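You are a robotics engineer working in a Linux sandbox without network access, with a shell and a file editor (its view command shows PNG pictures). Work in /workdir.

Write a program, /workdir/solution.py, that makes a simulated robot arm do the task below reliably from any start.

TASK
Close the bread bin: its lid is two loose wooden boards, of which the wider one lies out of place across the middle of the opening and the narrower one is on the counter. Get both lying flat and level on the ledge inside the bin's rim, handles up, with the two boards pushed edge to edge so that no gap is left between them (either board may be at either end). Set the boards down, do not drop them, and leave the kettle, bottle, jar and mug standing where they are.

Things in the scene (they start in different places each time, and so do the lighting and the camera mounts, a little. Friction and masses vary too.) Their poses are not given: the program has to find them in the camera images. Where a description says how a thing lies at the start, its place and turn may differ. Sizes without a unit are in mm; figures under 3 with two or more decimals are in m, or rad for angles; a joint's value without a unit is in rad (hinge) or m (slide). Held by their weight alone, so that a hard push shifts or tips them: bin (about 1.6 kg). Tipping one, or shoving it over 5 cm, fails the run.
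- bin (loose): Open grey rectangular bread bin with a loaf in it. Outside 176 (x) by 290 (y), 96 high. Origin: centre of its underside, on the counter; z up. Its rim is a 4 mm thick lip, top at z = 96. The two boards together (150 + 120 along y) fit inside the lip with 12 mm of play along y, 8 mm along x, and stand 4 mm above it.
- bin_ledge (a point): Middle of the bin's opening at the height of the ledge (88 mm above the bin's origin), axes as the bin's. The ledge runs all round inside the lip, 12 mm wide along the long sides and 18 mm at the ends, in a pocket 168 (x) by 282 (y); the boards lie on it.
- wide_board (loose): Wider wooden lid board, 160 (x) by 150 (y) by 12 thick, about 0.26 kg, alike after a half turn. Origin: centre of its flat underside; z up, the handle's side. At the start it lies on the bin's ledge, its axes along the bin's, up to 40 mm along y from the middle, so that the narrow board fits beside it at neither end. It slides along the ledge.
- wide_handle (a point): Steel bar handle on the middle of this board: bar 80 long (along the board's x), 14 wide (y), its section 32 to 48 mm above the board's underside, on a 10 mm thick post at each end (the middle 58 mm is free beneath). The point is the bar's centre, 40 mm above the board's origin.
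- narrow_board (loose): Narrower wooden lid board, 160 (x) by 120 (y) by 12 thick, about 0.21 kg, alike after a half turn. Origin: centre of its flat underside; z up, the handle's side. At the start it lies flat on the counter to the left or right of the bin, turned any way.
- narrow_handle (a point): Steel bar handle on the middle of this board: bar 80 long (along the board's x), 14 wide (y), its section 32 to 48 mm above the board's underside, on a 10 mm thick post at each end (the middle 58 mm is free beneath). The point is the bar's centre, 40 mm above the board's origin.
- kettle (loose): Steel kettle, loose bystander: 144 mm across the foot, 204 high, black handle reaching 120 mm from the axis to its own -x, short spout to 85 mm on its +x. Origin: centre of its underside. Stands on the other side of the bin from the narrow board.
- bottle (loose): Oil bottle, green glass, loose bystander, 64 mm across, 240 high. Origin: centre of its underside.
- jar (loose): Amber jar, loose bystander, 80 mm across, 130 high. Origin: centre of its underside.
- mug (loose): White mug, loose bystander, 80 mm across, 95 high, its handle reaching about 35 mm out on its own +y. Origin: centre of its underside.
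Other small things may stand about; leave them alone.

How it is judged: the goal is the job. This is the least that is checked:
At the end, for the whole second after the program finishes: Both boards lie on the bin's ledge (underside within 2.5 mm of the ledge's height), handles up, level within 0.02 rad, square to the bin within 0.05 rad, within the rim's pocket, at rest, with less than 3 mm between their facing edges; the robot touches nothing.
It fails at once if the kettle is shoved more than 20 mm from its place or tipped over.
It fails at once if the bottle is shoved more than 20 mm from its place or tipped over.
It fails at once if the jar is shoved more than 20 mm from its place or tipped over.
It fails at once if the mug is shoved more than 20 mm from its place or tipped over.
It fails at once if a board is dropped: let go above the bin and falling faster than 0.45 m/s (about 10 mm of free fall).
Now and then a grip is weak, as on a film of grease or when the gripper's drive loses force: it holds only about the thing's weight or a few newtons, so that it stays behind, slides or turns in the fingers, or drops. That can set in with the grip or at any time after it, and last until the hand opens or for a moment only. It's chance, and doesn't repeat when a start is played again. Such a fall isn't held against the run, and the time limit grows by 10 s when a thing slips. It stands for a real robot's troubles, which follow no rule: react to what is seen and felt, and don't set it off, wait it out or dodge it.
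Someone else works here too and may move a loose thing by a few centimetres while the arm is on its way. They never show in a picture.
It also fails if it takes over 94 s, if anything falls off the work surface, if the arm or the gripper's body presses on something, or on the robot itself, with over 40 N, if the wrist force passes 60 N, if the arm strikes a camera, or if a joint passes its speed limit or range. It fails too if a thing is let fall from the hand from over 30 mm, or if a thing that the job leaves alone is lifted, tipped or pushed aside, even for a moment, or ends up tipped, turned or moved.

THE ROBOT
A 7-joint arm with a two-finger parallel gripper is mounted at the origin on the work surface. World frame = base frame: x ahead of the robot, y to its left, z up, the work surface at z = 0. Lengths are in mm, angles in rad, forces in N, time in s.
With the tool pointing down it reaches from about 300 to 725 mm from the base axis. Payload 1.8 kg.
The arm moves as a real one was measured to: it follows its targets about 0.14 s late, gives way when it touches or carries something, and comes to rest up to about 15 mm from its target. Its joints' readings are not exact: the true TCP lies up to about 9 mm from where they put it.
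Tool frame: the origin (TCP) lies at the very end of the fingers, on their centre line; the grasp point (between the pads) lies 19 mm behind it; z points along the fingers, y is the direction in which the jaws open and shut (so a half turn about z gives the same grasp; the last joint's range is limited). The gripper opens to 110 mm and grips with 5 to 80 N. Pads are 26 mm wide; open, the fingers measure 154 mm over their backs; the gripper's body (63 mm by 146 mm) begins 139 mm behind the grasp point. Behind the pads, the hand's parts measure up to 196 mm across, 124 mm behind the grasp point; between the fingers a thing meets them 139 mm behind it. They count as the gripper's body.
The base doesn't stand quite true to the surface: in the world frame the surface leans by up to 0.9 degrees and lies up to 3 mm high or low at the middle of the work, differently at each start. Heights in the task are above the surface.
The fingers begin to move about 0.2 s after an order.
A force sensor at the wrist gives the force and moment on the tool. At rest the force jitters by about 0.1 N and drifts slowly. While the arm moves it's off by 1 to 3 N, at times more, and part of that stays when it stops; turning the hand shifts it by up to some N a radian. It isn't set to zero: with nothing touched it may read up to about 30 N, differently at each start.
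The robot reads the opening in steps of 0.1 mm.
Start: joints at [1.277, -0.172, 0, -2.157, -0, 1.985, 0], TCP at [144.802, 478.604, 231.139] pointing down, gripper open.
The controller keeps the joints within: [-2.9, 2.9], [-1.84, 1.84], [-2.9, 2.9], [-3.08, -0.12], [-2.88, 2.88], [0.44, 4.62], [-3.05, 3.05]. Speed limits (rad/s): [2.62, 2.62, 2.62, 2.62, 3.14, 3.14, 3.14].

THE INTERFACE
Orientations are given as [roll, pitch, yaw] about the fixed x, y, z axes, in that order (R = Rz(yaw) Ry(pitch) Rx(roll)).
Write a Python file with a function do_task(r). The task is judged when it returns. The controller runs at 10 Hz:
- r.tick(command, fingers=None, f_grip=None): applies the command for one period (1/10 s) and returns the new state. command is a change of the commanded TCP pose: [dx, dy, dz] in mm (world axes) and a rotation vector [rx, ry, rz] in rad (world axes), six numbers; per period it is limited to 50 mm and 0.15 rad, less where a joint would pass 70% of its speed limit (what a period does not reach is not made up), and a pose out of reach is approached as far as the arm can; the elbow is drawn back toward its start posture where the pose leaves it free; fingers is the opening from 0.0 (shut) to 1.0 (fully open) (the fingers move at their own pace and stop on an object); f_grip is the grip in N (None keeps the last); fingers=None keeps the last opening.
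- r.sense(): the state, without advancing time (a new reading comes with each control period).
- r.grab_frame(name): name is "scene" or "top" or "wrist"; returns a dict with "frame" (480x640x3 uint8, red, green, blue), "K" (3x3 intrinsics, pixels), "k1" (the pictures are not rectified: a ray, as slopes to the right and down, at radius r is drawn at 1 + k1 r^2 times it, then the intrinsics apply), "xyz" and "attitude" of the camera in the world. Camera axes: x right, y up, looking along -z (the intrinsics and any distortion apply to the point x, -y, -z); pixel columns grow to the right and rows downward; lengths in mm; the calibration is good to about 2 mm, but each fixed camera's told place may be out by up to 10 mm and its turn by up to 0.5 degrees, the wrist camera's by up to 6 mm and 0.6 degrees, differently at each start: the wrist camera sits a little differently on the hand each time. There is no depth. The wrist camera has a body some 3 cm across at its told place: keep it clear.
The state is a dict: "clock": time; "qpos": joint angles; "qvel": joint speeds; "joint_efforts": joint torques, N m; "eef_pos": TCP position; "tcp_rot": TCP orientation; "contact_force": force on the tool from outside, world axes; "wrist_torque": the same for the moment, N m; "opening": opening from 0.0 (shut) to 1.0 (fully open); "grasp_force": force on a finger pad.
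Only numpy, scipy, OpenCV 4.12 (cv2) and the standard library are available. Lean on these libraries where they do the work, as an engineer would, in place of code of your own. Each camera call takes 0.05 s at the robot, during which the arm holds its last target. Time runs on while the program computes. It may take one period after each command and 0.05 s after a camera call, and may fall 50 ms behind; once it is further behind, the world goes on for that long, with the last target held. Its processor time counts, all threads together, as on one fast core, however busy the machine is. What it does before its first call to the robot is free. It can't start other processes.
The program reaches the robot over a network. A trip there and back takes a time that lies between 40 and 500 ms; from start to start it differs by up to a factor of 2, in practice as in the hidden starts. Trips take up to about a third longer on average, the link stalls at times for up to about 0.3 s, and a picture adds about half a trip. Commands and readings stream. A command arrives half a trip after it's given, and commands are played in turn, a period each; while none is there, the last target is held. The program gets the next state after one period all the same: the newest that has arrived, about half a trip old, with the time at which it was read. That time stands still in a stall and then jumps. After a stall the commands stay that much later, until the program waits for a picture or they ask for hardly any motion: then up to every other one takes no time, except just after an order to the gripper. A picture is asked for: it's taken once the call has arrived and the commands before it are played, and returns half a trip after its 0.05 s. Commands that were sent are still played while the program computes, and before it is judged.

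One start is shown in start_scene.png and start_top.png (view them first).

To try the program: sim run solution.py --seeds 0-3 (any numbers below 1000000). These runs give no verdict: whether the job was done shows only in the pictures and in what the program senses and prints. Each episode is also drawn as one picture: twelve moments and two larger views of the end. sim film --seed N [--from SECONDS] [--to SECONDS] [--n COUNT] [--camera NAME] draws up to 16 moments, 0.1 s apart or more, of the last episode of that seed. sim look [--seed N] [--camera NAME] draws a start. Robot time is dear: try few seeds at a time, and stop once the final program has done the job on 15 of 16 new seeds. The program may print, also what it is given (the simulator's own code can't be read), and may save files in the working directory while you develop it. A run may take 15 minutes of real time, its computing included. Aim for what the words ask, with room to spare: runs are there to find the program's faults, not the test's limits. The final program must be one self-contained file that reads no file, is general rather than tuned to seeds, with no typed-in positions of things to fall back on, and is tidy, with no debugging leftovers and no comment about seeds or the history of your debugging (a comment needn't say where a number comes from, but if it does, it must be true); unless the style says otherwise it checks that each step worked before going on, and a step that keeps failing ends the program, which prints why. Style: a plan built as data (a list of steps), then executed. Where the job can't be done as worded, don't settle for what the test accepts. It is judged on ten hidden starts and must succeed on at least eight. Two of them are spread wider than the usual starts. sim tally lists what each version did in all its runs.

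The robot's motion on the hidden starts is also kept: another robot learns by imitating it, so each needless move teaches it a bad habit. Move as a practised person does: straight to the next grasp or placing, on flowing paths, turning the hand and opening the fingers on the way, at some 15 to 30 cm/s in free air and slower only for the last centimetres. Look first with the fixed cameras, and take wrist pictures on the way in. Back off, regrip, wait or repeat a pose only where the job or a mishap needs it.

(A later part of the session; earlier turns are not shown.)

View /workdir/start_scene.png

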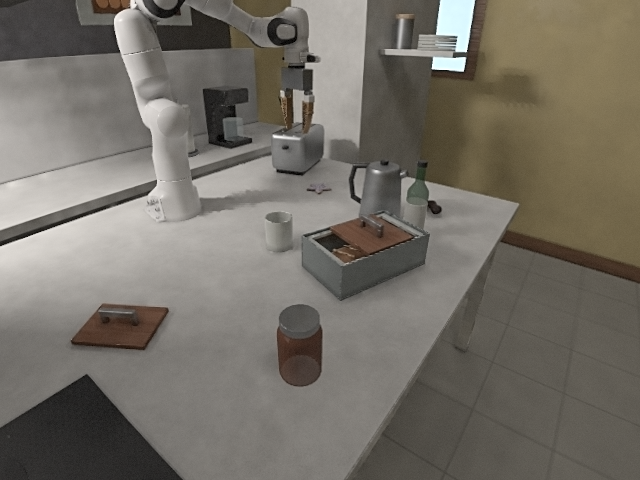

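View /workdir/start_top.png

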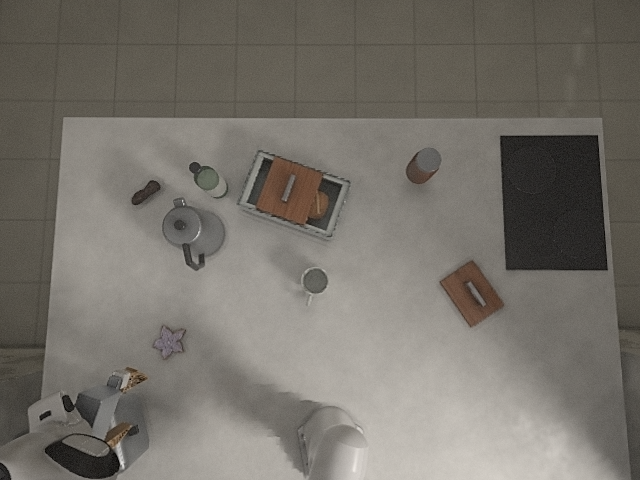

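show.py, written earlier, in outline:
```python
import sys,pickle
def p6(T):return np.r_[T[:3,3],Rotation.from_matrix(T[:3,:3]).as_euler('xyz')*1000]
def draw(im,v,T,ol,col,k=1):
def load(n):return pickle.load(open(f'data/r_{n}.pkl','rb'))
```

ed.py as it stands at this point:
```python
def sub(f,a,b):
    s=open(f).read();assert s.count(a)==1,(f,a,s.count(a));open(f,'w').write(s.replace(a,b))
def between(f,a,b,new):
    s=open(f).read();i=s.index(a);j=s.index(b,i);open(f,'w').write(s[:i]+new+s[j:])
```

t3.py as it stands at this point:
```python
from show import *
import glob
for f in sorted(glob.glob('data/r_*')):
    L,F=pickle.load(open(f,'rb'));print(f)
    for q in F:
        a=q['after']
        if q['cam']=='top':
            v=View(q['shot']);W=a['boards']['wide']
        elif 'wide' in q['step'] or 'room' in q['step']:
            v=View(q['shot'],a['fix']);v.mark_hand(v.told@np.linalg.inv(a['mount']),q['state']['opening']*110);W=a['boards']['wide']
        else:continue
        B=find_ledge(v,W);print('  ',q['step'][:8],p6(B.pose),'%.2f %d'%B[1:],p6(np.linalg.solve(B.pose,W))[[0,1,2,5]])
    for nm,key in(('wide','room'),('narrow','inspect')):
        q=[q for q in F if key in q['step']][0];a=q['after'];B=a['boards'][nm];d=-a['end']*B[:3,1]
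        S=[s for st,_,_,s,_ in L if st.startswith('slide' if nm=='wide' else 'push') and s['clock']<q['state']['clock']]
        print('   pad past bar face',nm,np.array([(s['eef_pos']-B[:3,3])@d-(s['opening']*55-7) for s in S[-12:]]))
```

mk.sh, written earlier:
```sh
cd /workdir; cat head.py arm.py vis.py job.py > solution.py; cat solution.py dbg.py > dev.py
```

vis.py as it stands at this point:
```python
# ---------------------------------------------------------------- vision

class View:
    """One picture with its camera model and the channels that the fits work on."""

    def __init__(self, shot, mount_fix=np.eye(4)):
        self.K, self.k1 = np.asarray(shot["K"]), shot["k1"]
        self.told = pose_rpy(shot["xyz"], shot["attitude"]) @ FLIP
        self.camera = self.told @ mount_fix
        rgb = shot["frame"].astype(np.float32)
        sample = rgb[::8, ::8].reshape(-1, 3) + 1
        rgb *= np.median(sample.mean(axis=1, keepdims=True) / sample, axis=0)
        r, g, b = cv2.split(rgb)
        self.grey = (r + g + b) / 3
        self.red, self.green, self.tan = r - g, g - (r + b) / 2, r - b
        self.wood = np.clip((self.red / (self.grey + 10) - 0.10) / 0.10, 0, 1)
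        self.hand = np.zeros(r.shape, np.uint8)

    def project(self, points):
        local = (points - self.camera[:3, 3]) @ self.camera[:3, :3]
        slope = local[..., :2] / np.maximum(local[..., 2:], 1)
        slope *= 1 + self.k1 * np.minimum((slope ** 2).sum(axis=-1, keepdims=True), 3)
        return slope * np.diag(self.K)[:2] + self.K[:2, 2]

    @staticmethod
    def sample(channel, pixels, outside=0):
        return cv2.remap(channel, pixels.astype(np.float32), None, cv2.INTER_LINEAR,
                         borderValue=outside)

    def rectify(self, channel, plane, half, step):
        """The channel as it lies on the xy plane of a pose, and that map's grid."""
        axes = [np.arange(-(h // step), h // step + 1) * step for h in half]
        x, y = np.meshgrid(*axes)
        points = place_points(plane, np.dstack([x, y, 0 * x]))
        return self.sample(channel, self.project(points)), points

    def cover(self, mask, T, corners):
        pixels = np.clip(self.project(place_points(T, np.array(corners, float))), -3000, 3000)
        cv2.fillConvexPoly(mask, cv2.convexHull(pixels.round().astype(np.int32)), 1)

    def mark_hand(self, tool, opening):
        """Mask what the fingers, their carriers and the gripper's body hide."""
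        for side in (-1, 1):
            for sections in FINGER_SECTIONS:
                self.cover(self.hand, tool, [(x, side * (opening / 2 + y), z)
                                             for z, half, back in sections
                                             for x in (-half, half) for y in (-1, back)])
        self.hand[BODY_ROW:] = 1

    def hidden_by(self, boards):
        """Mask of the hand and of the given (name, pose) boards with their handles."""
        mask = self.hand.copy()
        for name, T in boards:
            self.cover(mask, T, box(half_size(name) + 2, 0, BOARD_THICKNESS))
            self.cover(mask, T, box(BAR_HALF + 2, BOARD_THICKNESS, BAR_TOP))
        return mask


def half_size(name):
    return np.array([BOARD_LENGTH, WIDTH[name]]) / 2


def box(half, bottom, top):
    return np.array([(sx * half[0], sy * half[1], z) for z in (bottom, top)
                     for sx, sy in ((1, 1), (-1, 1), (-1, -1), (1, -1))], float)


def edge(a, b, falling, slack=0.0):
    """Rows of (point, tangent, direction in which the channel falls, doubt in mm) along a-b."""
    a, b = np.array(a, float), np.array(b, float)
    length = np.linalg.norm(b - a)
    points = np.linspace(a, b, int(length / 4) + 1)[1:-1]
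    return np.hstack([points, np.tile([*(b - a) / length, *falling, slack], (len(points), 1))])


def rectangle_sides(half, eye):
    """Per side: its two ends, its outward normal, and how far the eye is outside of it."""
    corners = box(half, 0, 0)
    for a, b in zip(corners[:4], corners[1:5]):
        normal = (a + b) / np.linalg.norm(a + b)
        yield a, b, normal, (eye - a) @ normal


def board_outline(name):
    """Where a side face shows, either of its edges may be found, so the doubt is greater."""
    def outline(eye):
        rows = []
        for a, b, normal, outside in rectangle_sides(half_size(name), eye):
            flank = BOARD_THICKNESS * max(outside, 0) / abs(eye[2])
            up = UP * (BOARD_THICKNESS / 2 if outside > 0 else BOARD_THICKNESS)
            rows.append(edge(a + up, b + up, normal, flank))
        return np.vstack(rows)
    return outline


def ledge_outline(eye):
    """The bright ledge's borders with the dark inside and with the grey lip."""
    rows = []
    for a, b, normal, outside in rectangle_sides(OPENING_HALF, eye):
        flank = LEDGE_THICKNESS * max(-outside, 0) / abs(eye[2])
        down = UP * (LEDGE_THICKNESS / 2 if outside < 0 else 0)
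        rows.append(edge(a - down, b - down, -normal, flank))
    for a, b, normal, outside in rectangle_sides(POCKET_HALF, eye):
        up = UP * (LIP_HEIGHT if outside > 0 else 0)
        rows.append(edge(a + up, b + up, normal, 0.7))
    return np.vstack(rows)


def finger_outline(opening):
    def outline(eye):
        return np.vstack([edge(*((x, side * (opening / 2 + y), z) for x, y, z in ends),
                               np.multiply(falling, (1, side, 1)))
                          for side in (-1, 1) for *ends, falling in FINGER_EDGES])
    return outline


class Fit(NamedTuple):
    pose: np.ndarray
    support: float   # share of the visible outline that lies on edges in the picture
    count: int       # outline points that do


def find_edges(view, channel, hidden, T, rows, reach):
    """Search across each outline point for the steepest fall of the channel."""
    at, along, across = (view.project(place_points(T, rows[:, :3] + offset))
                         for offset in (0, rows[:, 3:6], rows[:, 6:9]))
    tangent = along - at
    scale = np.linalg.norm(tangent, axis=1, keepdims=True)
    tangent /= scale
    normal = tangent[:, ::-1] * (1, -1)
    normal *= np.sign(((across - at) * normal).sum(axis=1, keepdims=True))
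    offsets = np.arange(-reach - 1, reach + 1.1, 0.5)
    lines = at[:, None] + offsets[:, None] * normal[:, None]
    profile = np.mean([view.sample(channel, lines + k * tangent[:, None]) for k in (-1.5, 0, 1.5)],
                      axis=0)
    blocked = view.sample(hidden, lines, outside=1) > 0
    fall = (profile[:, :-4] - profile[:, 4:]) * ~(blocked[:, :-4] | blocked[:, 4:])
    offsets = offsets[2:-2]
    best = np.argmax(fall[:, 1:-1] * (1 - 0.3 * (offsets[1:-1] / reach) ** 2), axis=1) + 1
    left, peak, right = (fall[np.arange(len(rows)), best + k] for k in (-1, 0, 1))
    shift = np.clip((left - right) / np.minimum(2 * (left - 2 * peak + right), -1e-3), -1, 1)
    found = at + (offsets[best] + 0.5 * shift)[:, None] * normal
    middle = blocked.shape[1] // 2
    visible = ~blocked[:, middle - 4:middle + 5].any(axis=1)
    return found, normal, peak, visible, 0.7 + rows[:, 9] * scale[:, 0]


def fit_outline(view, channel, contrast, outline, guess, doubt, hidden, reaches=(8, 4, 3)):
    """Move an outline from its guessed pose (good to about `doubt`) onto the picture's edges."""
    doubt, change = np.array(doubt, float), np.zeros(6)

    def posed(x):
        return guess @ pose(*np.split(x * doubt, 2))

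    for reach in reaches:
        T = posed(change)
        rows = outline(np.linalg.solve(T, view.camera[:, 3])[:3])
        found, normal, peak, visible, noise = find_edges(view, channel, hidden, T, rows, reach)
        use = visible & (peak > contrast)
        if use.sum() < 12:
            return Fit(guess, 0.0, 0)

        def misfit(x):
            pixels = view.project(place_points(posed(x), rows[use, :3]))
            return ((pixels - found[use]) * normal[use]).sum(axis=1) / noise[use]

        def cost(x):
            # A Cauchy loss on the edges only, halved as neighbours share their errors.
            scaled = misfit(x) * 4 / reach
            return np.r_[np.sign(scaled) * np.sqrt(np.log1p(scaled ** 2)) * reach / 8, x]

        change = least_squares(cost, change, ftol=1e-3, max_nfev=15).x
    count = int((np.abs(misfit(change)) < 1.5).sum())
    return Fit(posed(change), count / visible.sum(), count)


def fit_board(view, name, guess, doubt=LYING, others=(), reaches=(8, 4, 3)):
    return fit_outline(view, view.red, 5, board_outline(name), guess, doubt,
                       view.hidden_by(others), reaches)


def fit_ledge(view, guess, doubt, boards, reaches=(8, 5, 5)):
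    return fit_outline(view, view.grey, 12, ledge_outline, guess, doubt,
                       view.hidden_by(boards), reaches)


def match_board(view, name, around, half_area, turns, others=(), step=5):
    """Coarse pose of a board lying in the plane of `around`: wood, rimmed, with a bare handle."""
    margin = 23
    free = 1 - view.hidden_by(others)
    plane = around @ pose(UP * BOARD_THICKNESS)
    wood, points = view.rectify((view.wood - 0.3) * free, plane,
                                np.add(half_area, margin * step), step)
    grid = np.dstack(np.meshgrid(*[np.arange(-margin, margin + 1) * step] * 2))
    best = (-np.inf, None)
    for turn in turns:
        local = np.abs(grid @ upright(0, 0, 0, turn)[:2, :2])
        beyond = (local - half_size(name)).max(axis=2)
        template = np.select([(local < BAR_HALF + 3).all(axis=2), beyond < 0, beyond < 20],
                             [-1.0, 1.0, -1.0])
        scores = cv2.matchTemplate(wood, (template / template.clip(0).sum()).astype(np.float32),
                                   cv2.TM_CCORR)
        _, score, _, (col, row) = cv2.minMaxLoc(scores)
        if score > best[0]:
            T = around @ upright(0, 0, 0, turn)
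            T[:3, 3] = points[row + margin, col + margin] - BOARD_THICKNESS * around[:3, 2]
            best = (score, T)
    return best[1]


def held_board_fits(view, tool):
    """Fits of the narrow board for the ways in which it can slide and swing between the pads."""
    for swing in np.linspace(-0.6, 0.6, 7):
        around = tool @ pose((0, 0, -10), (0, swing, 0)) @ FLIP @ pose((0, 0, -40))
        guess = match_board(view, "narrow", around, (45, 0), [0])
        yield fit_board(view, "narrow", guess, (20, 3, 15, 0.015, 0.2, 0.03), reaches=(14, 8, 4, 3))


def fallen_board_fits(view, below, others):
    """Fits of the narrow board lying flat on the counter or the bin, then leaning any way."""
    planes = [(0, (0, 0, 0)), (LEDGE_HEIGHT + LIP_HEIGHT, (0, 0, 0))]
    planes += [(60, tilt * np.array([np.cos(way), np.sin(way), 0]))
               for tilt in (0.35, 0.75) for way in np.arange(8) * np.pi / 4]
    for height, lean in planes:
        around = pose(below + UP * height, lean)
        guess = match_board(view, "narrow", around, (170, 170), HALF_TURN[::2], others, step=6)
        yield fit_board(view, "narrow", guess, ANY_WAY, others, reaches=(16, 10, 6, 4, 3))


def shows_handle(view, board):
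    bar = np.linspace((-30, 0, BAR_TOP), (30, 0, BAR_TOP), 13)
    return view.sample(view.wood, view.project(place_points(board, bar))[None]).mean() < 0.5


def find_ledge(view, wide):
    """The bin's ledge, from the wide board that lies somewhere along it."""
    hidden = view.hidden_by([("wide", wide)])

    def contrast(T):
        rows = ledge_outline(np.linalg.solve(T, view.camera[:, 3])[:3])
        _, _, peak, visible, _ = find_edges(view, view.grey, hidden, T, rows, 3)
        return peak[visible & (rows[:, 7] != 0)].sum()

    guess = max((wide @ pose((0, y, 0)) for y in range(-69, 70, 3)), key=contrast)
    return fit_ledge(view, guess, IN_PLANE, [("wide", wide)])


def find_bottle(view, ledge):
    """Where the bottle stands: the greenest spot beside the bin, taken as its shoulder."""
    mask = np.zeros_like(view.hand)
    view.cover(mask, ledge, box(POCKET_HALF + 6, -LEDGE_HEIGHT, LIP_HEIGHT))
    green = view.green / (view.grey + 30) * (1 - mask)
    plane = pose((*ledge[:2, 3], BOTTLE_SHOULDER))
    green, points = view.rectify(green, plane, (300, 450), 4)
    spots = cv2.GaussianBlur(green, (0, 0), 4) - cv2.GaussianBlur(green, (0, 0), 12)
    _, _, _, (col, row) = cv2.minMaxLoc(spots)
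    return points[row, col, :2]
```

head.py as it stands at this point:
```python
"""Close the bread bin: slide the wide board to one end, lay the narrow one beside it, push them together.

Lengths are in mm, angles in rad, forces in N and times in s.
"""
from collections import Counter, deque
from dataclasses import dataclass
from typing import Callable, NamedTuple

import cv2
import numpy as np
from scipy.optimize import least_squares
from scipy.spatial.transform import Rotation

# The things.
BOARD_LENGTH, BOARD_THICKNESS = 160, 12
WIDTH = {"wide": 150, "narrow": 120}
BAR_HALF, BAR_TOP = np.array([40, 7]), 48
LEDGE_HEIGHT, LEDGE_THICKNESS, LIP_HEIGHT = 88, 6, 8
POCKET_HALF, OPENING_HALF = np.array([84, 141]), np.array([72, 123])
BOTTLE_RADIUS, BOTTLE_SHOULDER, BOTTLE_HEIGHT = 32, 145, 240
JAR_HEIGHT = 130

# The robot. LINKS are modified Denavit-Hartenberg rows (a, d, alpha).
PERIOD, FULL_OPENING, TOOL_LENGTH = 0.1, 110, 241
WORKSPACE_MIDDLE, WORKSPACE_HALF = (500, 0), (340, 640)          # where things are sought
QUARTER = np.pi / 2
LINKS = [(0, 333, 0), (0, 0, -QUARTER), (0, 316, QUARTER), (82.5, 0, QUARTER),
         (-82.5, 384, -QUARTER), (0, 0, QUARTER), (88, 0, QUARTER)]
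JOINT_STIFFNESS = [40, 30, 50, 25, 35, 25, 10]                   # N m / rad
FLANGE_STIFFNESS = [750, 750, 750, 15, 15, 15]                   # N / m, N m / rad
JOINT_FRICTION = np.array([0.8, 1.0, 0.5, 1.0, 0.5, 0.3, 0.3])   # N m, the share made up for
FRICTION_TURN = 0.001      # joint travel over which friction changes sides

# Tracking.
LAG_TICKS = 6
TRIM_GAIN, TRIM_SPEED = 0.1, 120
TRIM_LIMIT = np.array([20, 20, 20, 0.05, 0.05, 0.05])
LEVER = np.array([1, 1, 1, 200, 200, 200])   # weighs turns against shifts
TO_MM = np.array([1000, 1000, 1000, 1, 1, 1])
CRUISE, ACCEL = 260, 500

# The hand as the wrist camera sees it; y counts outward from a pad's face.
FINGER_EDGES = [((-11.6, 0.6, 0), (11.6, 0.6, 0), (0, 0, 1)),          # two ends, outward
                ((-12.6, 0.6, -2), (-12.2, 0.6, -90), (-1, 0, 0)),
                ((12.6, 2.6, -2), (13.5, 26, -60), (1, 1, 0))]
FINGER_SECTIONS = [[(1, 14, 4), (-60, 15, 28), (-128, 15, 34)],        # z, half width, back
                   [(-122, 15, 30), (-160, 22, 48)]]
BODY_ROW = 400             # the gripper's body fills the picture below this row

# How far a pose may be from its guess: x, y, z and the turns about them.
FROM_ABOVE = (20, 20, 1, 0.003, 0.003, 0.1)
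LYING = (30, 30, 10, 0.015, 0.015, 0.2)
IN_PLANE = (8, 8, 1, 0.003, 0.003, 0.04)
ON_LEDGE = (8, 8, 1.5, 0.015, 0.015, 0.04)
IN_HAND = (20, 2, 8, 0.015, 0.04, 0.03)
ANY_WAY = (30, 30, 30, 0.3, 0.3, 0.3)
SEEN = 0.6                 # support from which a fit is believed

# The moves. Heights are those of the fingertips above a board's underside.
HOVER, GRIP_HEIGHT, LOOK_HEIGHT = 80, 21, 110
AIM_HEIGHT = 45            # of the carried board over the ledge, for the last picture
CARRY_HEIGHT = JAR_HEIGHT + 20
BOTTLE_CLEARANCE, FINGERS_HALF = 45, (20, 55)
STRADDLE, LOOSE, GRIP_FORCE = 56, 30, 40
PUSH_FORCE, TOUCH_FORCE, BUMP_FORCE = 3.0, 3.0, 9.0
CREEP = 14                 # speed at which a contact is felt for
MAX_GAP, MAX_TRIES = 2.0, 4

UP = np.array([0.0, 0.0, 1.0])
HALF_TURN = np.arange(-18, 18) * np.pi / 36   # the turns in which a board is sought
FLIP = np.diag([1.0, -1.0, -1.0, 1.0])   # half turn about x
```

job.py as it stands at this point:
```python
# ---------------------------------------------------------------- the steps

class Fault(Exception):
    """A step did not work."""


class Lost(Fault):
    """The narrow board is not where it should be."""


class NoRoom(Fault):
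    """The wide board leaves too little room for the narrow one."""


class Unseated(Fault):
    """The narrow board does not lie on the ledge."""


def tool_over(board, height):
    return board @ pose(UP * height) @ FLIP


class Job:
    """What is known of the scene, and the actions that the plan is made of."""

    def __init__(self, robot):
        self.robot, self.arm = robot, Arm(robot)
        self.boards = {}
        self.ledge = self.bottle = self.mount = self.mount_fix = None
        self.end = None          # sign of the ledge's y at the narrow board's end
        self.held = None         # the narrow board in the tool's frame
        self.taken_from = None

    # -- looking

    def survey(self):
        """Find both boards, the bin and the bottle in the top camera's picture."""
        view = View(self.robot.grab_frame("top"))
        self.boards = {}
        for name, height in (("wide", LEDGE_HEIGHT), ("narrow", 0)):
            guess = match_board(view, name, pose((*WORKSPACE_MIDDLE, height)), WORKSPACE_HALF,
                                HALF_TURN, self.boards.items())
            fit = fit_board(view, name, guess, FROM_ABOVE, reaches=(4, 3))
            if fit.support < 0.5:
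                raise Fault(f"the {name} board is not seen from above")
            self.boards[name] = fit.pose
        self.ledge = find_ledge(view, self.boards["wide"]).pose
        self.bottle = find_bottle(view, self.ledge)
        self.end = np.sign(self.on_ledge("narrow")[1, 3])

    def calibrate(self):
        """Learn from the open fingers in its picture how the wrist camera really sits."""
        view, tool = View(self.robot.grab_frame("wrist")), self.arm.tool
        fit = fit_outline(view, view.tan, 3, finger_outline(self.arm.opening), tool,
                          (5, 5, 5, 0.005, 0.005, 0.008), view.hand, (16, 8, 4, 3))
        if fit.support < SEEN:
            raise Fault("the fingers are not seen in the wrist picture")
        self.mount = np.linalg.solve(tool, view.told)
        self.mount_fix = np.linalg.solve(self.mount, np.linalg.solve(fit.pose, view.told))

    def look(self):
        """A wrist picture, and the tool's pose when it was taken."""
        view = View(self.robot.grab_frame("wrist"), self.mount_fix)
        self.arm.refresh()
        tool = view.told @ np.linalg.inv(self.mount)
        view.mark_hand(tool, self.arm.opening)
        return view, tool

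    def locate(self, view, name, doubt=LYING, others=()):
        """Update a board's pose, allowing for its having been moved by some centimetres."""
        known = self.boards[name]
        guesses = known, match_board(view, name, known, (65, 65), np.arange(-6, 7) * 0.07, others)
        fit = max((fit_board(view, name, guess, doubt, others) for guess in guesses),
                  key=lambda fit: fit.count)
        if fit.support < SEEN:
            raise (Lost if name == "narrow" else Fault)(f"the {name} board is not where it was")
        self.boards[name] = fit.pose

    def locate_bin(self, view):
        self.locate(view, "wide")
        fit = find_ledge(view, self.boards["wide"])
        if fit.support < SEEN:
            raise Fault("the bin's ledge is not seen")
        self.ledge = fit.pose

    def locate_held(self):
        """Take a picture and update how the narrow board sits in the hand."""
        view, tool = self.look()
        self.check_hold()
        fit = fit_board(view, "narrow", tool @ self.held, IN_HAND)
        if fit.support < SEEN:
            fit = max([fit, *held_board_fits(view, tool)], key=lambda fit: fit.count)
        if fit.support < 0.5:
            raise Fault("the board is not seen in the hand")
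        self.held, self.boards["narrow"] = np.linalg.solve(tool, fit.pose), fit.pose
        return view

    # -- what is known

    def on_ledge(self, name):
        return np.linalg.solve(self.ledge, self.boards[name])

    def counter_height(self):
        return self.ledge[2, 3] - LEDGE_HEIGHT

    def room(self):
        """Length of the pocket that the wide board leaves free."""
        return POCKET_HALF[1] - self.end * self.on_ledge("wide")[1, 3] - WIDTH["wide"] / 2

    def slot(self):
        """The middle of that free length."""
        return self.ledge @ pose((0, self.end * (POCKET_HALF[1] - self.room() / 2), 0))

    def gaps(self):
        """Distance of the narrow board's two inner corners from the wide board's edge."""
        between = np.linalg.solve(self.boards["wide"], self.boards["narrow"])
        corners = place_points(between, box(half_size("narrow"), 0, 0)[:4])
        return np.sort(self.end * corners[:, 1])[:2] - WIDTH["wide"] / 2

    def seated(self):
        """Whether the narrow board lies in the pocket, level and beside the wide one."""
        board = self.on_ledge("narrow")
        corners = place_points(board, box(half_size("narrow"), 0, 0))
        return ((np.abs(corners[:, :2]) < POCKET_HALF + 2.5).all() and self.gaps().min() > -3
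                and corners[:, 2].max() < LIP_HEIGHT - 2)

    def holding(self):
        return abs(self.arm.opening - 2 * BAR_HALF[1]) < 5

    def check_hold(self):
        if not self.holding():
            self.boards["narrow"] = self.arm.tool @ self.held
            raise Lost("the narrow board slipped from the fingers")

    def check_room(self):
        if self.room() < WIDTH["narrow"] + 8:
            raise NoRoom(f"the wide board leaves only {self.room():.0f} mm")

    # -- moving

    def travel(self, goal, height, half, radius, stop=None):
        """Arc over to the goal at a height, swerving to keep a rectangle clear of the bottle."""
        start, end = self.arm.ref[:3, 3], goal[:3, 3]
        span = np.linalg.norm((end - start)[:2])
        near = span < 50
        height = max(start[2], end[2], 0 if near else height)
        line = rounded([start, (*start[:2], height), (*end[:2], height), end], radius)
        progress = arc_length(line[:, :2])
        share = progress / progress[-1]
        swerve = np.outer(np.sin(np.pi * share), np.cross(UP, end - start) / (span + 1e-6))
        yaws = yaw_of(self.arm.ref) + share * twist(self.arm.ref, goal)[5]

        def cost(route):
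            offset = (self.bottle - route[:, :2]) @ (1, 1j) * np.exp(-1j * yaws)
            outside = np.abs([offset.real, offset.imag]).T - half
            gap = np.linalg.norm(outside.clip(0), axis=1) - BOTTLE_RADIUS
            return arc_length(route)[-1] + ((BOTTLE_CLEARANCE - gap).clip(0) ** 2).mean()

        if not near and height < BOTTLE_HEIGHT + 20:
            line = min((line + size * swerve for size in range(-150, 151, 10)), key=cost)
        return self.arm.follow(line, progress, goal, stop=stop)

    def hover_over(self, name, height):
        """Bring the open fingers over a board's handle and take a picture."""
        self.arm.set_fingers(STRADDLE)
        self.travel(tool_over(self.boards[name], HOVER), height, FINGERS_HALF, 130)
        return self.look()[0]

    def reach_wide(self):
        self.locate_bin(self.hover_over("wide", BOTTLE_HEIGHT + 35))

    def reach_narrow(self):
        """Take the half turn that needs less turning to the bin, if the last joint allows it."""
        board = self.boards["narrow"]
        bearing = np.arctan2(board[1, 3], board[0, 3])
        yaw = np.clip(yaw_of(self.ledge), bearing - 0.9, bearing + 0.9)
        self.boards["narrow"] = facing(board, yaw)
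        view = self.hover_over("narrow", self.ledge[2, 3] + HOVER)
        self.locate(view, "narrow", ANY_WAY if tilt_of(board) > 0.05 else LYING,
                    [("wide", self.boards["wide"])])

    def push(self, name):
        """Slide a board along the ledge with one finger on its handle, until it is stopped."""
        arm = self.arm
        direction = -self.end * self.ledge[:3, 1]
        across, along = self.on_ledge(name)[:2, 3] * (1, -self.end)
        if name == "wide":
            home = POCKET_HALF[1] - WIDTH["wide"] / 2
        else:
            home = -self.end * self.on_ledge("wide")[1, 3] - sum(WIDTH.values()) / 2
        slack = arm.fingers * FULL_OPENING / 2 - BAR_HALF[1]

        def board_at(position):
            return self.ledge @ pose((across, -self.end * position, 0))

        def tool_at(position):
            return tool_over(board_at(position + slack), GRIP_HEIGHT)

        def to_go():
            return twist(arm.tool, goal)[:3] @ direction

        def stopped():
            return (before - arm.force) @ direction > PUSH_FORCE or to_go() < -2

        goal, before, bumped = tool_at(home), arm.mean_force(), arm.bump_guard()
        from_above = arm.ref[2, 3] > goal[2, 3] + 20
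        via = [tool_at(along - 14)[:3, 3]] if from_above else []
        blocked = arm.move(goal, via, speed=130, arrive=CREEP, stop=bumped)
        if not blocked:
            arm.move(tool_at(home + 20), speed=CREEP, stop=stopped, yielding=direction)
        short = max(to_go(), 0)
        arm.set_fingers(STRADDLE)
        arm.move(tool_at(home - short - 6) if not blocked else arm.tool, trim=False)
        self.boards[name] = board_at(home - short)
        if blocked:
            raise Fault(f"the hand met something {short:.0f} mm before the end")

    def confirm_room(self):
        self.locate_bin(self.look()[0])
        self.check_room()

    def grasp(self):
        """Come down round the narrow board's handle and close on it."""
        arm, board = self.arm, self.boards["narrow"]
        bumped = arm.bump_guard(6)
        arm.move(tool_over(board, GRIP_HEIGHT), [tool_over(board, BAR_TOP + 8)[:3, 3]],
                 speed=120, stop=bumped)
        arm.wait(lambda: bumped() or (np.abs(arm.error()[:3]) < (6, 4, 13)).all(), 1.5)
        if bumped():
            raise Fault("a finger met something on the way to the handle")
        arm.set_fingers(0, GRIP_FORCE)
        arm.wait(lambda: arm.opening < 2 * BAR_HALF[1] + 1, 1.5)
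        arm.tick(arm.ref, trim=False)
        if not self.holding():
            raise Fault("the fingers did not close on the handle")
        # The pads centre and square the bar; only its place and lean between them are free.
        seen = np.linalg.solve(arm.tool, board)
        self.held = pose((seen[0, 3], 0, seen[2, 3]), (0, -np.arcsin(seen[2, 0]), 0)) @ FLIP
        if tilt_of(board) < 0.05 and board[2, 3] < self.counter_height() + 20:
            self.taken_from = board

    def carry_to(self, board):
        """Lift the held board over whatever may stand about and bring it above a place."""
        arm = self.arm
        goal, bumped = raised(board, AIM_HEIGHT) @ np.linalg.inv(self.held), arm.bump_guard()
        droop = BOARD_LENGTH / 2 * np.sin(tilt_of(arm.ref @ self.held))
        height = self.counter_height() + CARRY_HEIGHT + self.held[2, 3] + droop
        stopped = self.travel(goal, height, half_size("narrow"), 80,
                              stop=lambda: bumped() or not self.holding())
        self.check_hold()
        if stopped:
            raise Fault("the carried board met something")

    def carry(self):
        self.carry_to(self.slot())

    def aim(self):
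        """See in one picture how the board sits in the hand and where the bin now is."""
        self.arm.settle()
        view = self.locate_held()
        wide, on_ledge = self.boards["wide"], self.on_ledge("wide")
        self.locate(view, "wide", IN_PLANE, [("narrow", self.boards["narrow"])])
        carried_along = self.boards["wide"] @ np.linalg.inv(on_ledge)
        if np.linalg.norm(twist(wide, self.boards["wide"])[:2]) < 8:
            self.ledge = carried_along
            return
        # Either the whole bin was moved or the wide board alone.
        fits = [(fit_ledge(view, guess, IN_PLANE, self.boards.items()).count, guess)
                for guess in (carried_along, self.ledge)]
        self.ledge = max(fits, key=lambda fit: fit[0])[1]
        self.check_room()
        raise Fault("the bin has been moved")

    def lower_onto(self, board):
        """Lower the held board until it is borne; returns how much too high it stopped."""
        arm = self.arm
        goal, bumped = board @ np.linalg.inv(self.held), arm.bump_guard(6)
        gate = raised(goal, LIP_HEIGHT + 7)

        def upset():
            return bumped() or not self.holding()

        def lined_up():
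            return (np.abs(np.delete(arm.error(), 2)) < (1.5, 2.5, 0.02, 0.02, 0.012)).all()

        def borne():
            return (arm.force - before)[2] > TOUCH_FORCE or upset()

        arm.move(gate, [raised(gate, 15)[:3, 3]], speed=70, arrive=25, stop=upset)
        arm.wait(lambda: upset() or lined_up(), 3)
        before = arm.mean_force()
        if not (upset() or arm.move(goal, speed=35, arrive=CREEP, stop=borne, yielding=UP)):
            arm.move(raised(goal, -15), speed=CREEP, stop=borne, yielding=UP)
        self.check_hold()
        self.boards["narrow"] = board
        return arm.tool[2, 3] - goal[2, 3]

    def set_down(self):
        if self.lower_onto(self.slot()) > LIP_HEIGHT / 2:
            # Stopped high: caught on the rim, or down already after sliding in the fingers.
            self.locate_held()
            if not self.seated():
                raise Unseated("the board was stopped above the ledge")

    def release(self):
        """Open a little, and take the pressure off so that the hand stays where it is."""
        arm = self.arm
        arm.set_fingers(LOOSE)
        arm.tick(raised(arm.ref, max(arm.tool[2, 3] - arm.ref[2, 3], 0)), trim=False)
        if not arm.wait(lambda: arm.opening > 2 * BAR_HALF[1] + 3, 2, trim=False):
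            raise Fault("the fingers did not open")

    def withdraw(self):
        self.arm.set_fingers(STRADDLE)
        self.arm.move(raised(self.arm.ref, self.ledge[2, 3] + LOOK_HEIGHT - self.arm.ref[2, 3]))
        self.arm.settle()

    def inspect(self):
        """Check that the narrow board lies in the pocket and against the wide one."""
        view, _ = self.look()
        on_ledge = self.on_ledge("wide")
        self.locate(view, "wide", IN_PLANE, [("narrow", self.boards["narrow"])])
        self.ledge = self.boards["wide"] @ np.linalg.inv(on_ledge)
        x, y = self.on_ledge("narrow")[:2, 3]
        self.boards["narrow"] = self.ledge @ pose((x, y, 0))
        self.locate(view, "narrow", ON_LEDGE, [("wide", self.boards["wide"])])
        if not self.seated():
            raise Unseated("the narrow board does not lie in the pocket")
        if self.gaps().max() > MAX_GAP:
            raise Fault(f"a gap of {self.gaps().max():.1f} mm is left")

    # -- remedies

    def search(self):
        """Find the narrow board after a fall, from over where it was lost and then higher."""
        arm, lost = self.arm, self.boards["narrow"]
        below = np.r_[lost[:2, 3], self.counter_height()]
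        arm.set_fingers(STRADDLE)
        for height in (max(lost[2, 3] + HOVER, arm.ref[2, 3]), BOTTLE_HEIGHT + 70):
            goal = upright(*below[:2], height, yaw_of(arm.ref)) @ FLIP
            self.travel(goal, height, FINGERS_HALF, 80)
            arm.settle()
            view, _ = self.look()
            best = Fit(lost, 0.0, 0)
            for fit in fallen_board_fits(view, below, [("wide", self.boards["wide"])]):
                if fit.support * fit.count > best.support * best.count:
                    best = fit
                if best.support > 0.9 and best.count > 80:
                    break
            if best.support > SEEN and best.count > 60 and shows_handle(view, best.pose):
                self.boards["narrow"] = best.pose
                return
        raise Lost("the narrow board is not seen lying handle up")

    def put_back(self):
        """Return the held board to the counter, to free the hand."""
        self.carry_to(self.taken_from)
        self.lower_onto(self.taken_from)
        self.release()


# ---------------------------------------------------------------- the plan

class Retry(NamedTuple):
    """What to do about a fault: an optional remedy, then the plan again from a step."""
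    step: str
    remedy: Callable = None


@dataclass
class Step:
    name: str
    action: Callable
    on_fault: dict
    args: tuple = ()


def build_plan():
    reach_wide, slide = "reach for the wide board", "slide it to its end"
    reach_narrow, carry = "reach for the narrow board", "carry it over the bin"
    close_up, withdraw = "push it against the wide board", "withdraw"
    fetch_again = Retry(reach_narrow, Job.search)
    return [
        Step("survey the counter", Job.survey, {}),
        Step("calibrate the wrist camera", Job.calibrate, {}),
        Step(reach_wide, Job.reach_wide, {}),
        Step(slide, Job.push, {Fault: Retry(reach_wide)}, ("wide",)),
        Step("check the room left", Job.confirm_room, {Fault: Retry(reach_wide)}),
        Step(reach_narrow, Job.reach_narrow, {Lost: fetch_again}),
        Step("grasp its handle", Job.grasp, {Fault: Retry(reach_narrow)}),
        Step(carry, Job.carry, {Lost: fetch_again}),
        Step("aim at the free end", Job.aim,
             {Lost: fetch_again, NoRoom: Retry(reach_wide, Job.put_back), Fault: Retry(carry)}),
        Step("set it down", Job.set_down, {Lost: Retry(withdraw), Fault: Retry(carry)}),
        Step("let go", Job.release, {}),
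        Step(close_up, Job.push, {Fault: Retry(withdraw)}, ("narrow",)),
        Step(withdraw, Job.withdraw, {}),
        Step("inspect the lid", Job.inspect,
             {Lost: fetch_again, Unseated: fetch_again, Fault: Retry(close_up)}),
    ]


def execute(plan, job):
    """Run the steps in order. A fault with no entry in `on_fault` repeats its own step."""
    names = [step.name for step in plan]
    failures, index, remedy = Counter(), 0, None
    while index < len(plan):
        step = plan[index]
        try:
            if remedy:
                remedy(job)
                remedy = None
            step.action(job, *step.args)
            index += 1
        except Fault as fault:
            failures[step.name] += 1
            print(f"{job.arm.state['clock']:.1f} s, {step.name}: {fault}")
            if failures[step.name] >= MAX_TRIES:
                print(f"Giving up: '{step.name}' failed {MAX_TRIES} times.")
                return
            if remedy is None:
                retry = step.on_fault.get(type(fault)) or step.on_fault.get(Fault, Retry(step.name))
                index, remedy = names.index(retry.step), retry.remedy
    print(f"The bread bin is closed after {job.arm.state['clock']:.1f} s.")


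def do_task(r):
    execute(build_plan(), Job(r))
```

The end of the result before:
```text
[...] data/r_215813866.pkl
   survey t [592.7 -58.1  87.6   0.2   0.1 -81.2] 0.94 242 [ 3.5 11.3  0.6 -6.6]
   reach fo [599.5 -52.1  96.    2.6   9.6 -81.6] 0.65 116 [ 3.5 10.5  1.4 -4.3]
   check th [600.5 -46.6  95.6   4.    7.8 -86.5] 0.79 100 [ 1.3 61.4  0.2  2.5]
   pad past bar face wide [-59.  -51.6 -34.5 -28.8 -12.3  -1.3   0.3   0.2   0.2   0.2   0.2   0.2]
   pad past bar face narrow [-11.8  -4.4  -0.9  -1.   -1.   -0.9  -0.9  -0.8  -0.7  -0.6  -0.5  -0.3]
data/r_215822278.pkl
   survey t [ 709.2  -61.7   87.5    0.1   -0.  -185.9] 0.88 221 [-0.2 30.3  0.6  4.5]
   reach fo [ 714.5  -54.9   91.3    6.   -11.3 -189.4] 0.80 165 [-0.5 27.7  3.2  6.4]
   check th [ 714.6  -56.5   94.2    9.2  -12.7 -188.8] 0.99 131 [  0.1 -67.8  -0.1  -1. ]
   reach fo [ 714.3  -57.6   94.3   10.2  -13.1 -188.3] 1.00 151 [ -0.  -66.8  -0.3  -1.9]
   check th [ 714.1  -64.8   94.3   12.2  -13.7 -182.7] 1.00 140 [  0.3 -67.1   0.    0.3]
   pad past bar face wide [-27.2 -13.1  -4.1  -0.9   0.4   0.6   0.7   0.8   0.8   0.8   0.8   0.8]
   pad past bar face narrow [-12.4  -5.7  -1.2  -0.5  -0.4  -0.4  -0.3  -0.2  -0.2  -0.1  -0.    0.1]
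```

```bash
cd /workdir; cat > t4.py <<'E'
from show import *
import glob
o=[]
for f in sorted(glob.glob('data/r_*')):
    L,F=pickle.load(open(f,'rb'))
    q=[q for q in F if 'room' in q['step']][0];a=q['after']
    v=View(q['shot'],a['fix']);B=a['boards']['wide']@pose((-np.linalg.solve(a['ledge'],a['boards']['wide'])[0,3],a['end']*66,0))
    P=B@pose((55,a['end']*125,0))@upright(0,0,0,np.pi/2)
    if a['end']<0:P=P@np.diag([-1,1,1,1.])
    im,_=v.rectify(q['shot']['frame'][:,:,::-1].copy(),P,(47,45),.2);im=cv2.convertScaleAbs(im,alpha=1.3)
    for y in(123,141):x=int((y-125+47)*5);cv2.line(im,(x,0),(x,60),(0,0,255))
    for y in(72,84):x=int((y-55+45)*5);cv2.line(im,(0,x),(60,x),(0,0,255))
    o.append(im)
cv2.imwrite('m.png',grid(o,4))
E
python3 t4.py
```

View /workdir/m.png

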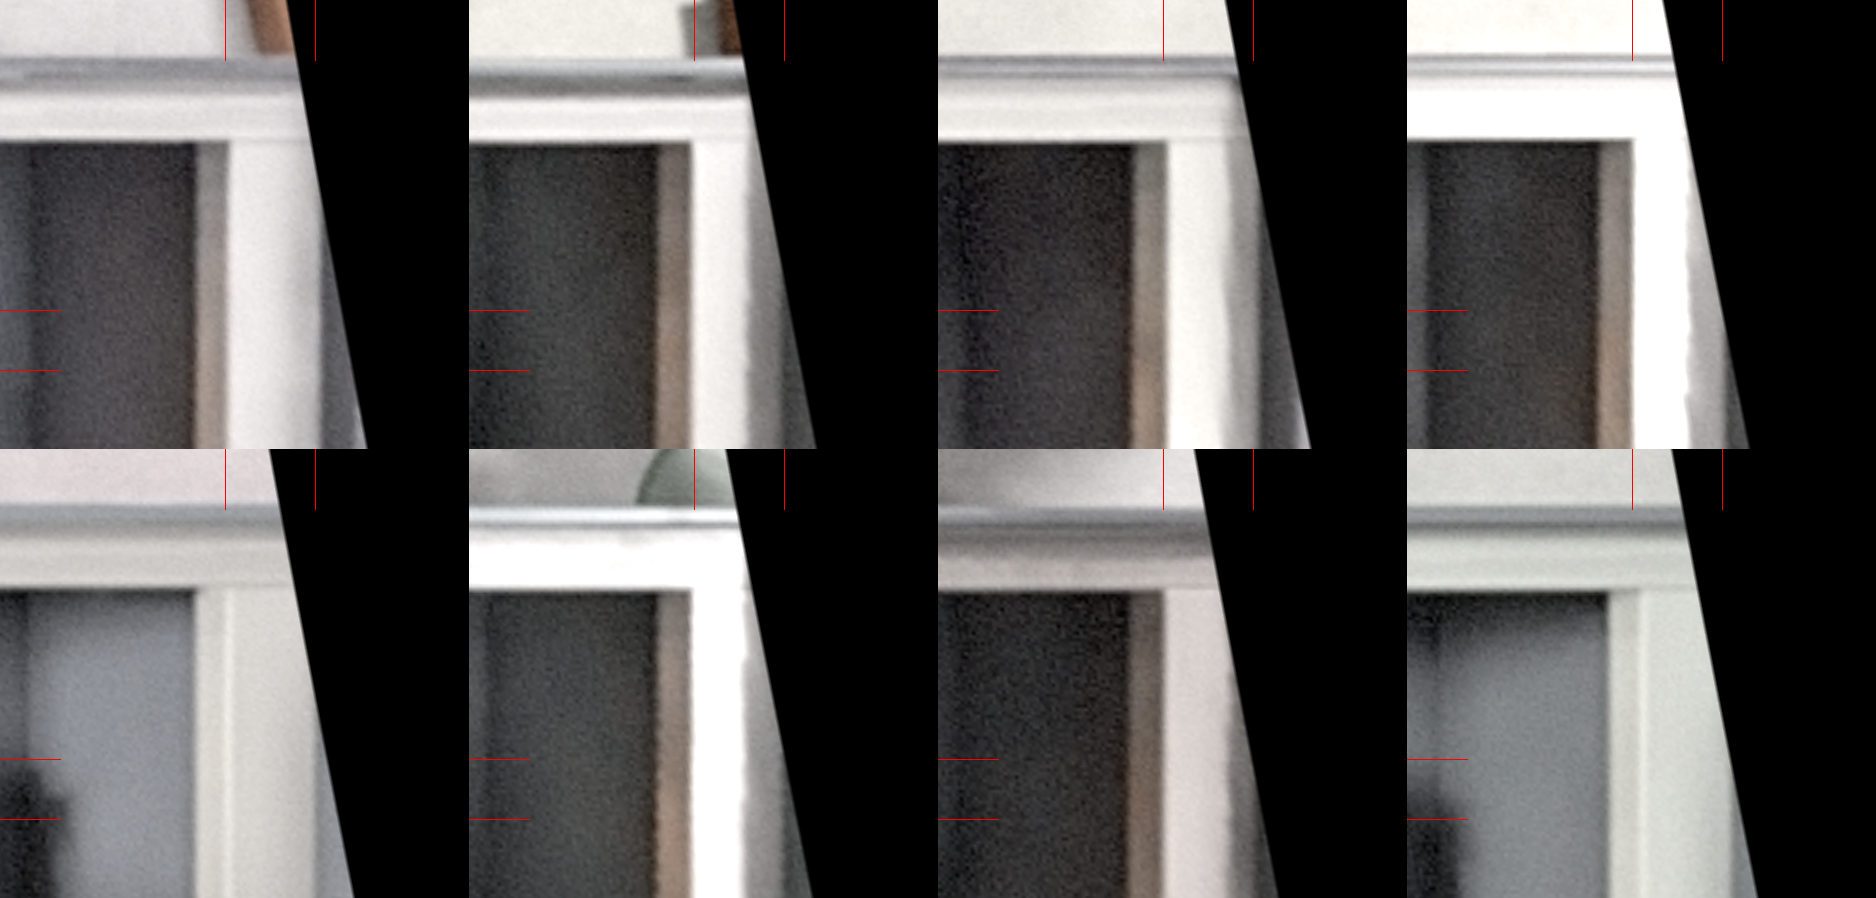

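```bash
cd /workdir; python3 - <<'E'
from ed import *
between('vis.py','def ledge_outline','def finger_outline','''def ledge_outline(eye):
    """The bright ledge's border with the dark inside and, less sure for shadows, with the lip."""
    rows = []
    for a, b, normal, outside in rectangle_sides(OPENING_HALF, eye):
        down = UP * (LEDGE_THICKNESS if outside < 0 else 0)
        rows.append(edge(a - down, b - down, -normal))
    for a, b, normal, outside in rectangle_sides(POCKET_HALF, eye):
        up = UP * (LIP_HEIGHT if outside > 0 else 0)
        rows.append(edge(a + up, b + up, normal, 4))
    return np.vstack(rows)


''')
sub('vis.py','''        self.grey = (r + g + b) / 3
''','''        self.grey = (r + g + b) / 3
        self.light = -1000 / np.sqrt(self.grey + 5)   # its steps are largest at dark things
''')
sub('vis.py','view.grey, 12, ledge','view.light, 6, ledge')
sub('vis.py','''find_edges(view, view.grey, hidden, T, rows, 3)
        return peak[visible & (rows[:, 7] != 0)].sum()''','''find_edges(view, view.light, hidden, T, rows, 2)
        return peak[visible & (rows[:, 7] != 0) & (rows[:, 9] == 0)].sum()''')
sub('vis.py','reaches=(8, 5, 5)','reaches=(7, 4, 3)')
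sub('head.py','88, 6, 8','88, 8, 8')
sub('head.py','PUSH_FORCE, TOUCH_FORCE, BUMP_FORCE = 3.0,','PUSH_FORCE, TOUCH_FORCE, BUMP_FORCE = 2.0,')
sub('job.py','''            return (before - arm.force) @ direction > PUSH_FORCE or to_go() < -2
''','''            """The bin slides under a few newtons, so ease off early when close to home."""
            limit = PUSH_FORCE if to_go() < 4 else 2 * PUSH_FORCE
            return to_go() < 0.5 or (before - arm.force) @ direction > limit
''')
sub('job.py','stop=stopped, yielding=direction)','stop=stopped, trim=False)')
sub('job.py','tool_at(home - short - 6) if not blocked else arm.tool','arm.tool if blocked else tool_at(home - short - slack)')
E
sh mk.sh; OPENBLAS_NUM_THREADS=1 python3 t3.py | grep -v pad
```

```text
data/r_215554099.pkl
   survey t [609.3 -64.1  87.5   0.7   0.1 315.2] 1.00 251 [-0.8 -5.6  0.6  6.1]
   reach fo [621.8 -75.8  92.7  -1.3   2.2 317.2] 0.91 171 [-0.1 -6.1  0.  -1. ]
   check th [621.4 -77.6  92.2   0.7   2.5 317.1] 0.88 119 [  2.3 -66.8   0.4  -4.9]
data/r_215555371.pkl
   survey t [ 604.7    3.7   88.    -0.     0.  -344.6] 1.00 252 [ 2.9 33.5  0.2 -0.3]
   reach fo [ 602.6    7.3   95.4    5.     2.  -339.6] 0.85 146 [ 2.7 31.9  1.2 12.5]
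   check th [ 604.8   10.9   95.1   13.3    0.6 -351.6] 0.93 126 [ 2.1 65.2  0.3  5.6]
data/r_215785460.pkl
   survey t [ 555.4   65.4   87.6   -0.2    0.2 -157.5] 1.00 250 [ -2.2  -9.8   0.6 -10.2]
   reach fo [ 560.8   68.6   93.5    7.2   -2.4 -152. ] 0.84 166 [ -0.9 -10.    0.5 -10.2]
   check th [ 560.4   69.9   92.9   16.2   -5.5 -155.9] 0.91 115 [ 1.7 66.2 -0.   3.9]
data/r_215785501.pkl
   survey t [657.7 -90.5  87.8   0.1   0.3  60. ] 0.98 246 [-2.  -5.8  0.2 -9.7]
   reach fo [660.8 -81.6  91.1   5.2 -17.3  59.2] 0.96 202 [-0.7 -5.6  0.4 -5.5]
   check th [660.7 -81.3  91.    8.9 -23.1  55.9] 0.95 123 [ 0.8 66.4  0.4  1.2]
data/r_215788175.pkl
   survey t [ 705.3  -73.3   87.6   -0.     0.  -300.1] 1.00 253 [ 2.  -6.9  0.5 -9. ]
   reach fo [ 717.   -72.2   98.1    3.8    1.  -291. ] 0.97 178 [ 1.  -7.8 -2.9 -6.9]
   check th [ 707.9 -104.2   95.6    2.9    0.3 -289.2] 0.35 55 [  4.3 -32.2   0.   -3.7]
data/r_215790591.pkl
   survey t [ 710.6  -26.7   88.    -0.1   -0.2 -287.4] 0.97 244 [  1.8  19.3   0.2 -16.7]
   reach fo [ 704.2  -24.3   91.5    1.6   -6.8 -283.5] 0.97 167 [ 1.1 18.1  0.6 -9.9]
   check th [ 705.1  -22.9   91.9    7.5  -12.4 -288.8] 0.92 162 [-1.1 65.8  0.6  2.5]
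data/r_215813866.pkl
   survey t [593.2 -58.6  88.2  -0.1  -0.1 -81.7] 1.00 253 [ 3.  11.8  0.1 -6.1]
   reach fo [599.3 -52.   95.4   2.4   9.6 -81.9] 0.98 175 [ 3.7 10.5  2.  -4. ]
   check th [599.8 -51.   95.5   4.    7.4 -88.2] 0.85 107 [ 1.5 65.8  0.2  4.2]
data/r_215822278.pkl
   survey t [ 709.9  -61.8   87.8    0.    -0.3 -186.1] 1.00 250 [-0.9 30.3  0.3  4.6]
   reach fo [ 714.   -57.1   93.7    5.4  -11.8 -192.2] 0.84 173 [-0.4 30.   0.9  9.2]
   check th [ 714.6  -56.1   93.9    8.7  -13.4 -186.8] 0.97 144 [  0.  -68.2   0.1  -3. ]
   reach fo [ 709.9  -78.9   93.7    9.7  -13.5 -189.1] 0.51 81 [  0.4 -45.    0.1  -1. ]
   check th [ 707.6  -97.6   94.4   12.3  -13.9 -184.9] 0.45 74 [  0.7 -33.6  -0.5   2.4]
```

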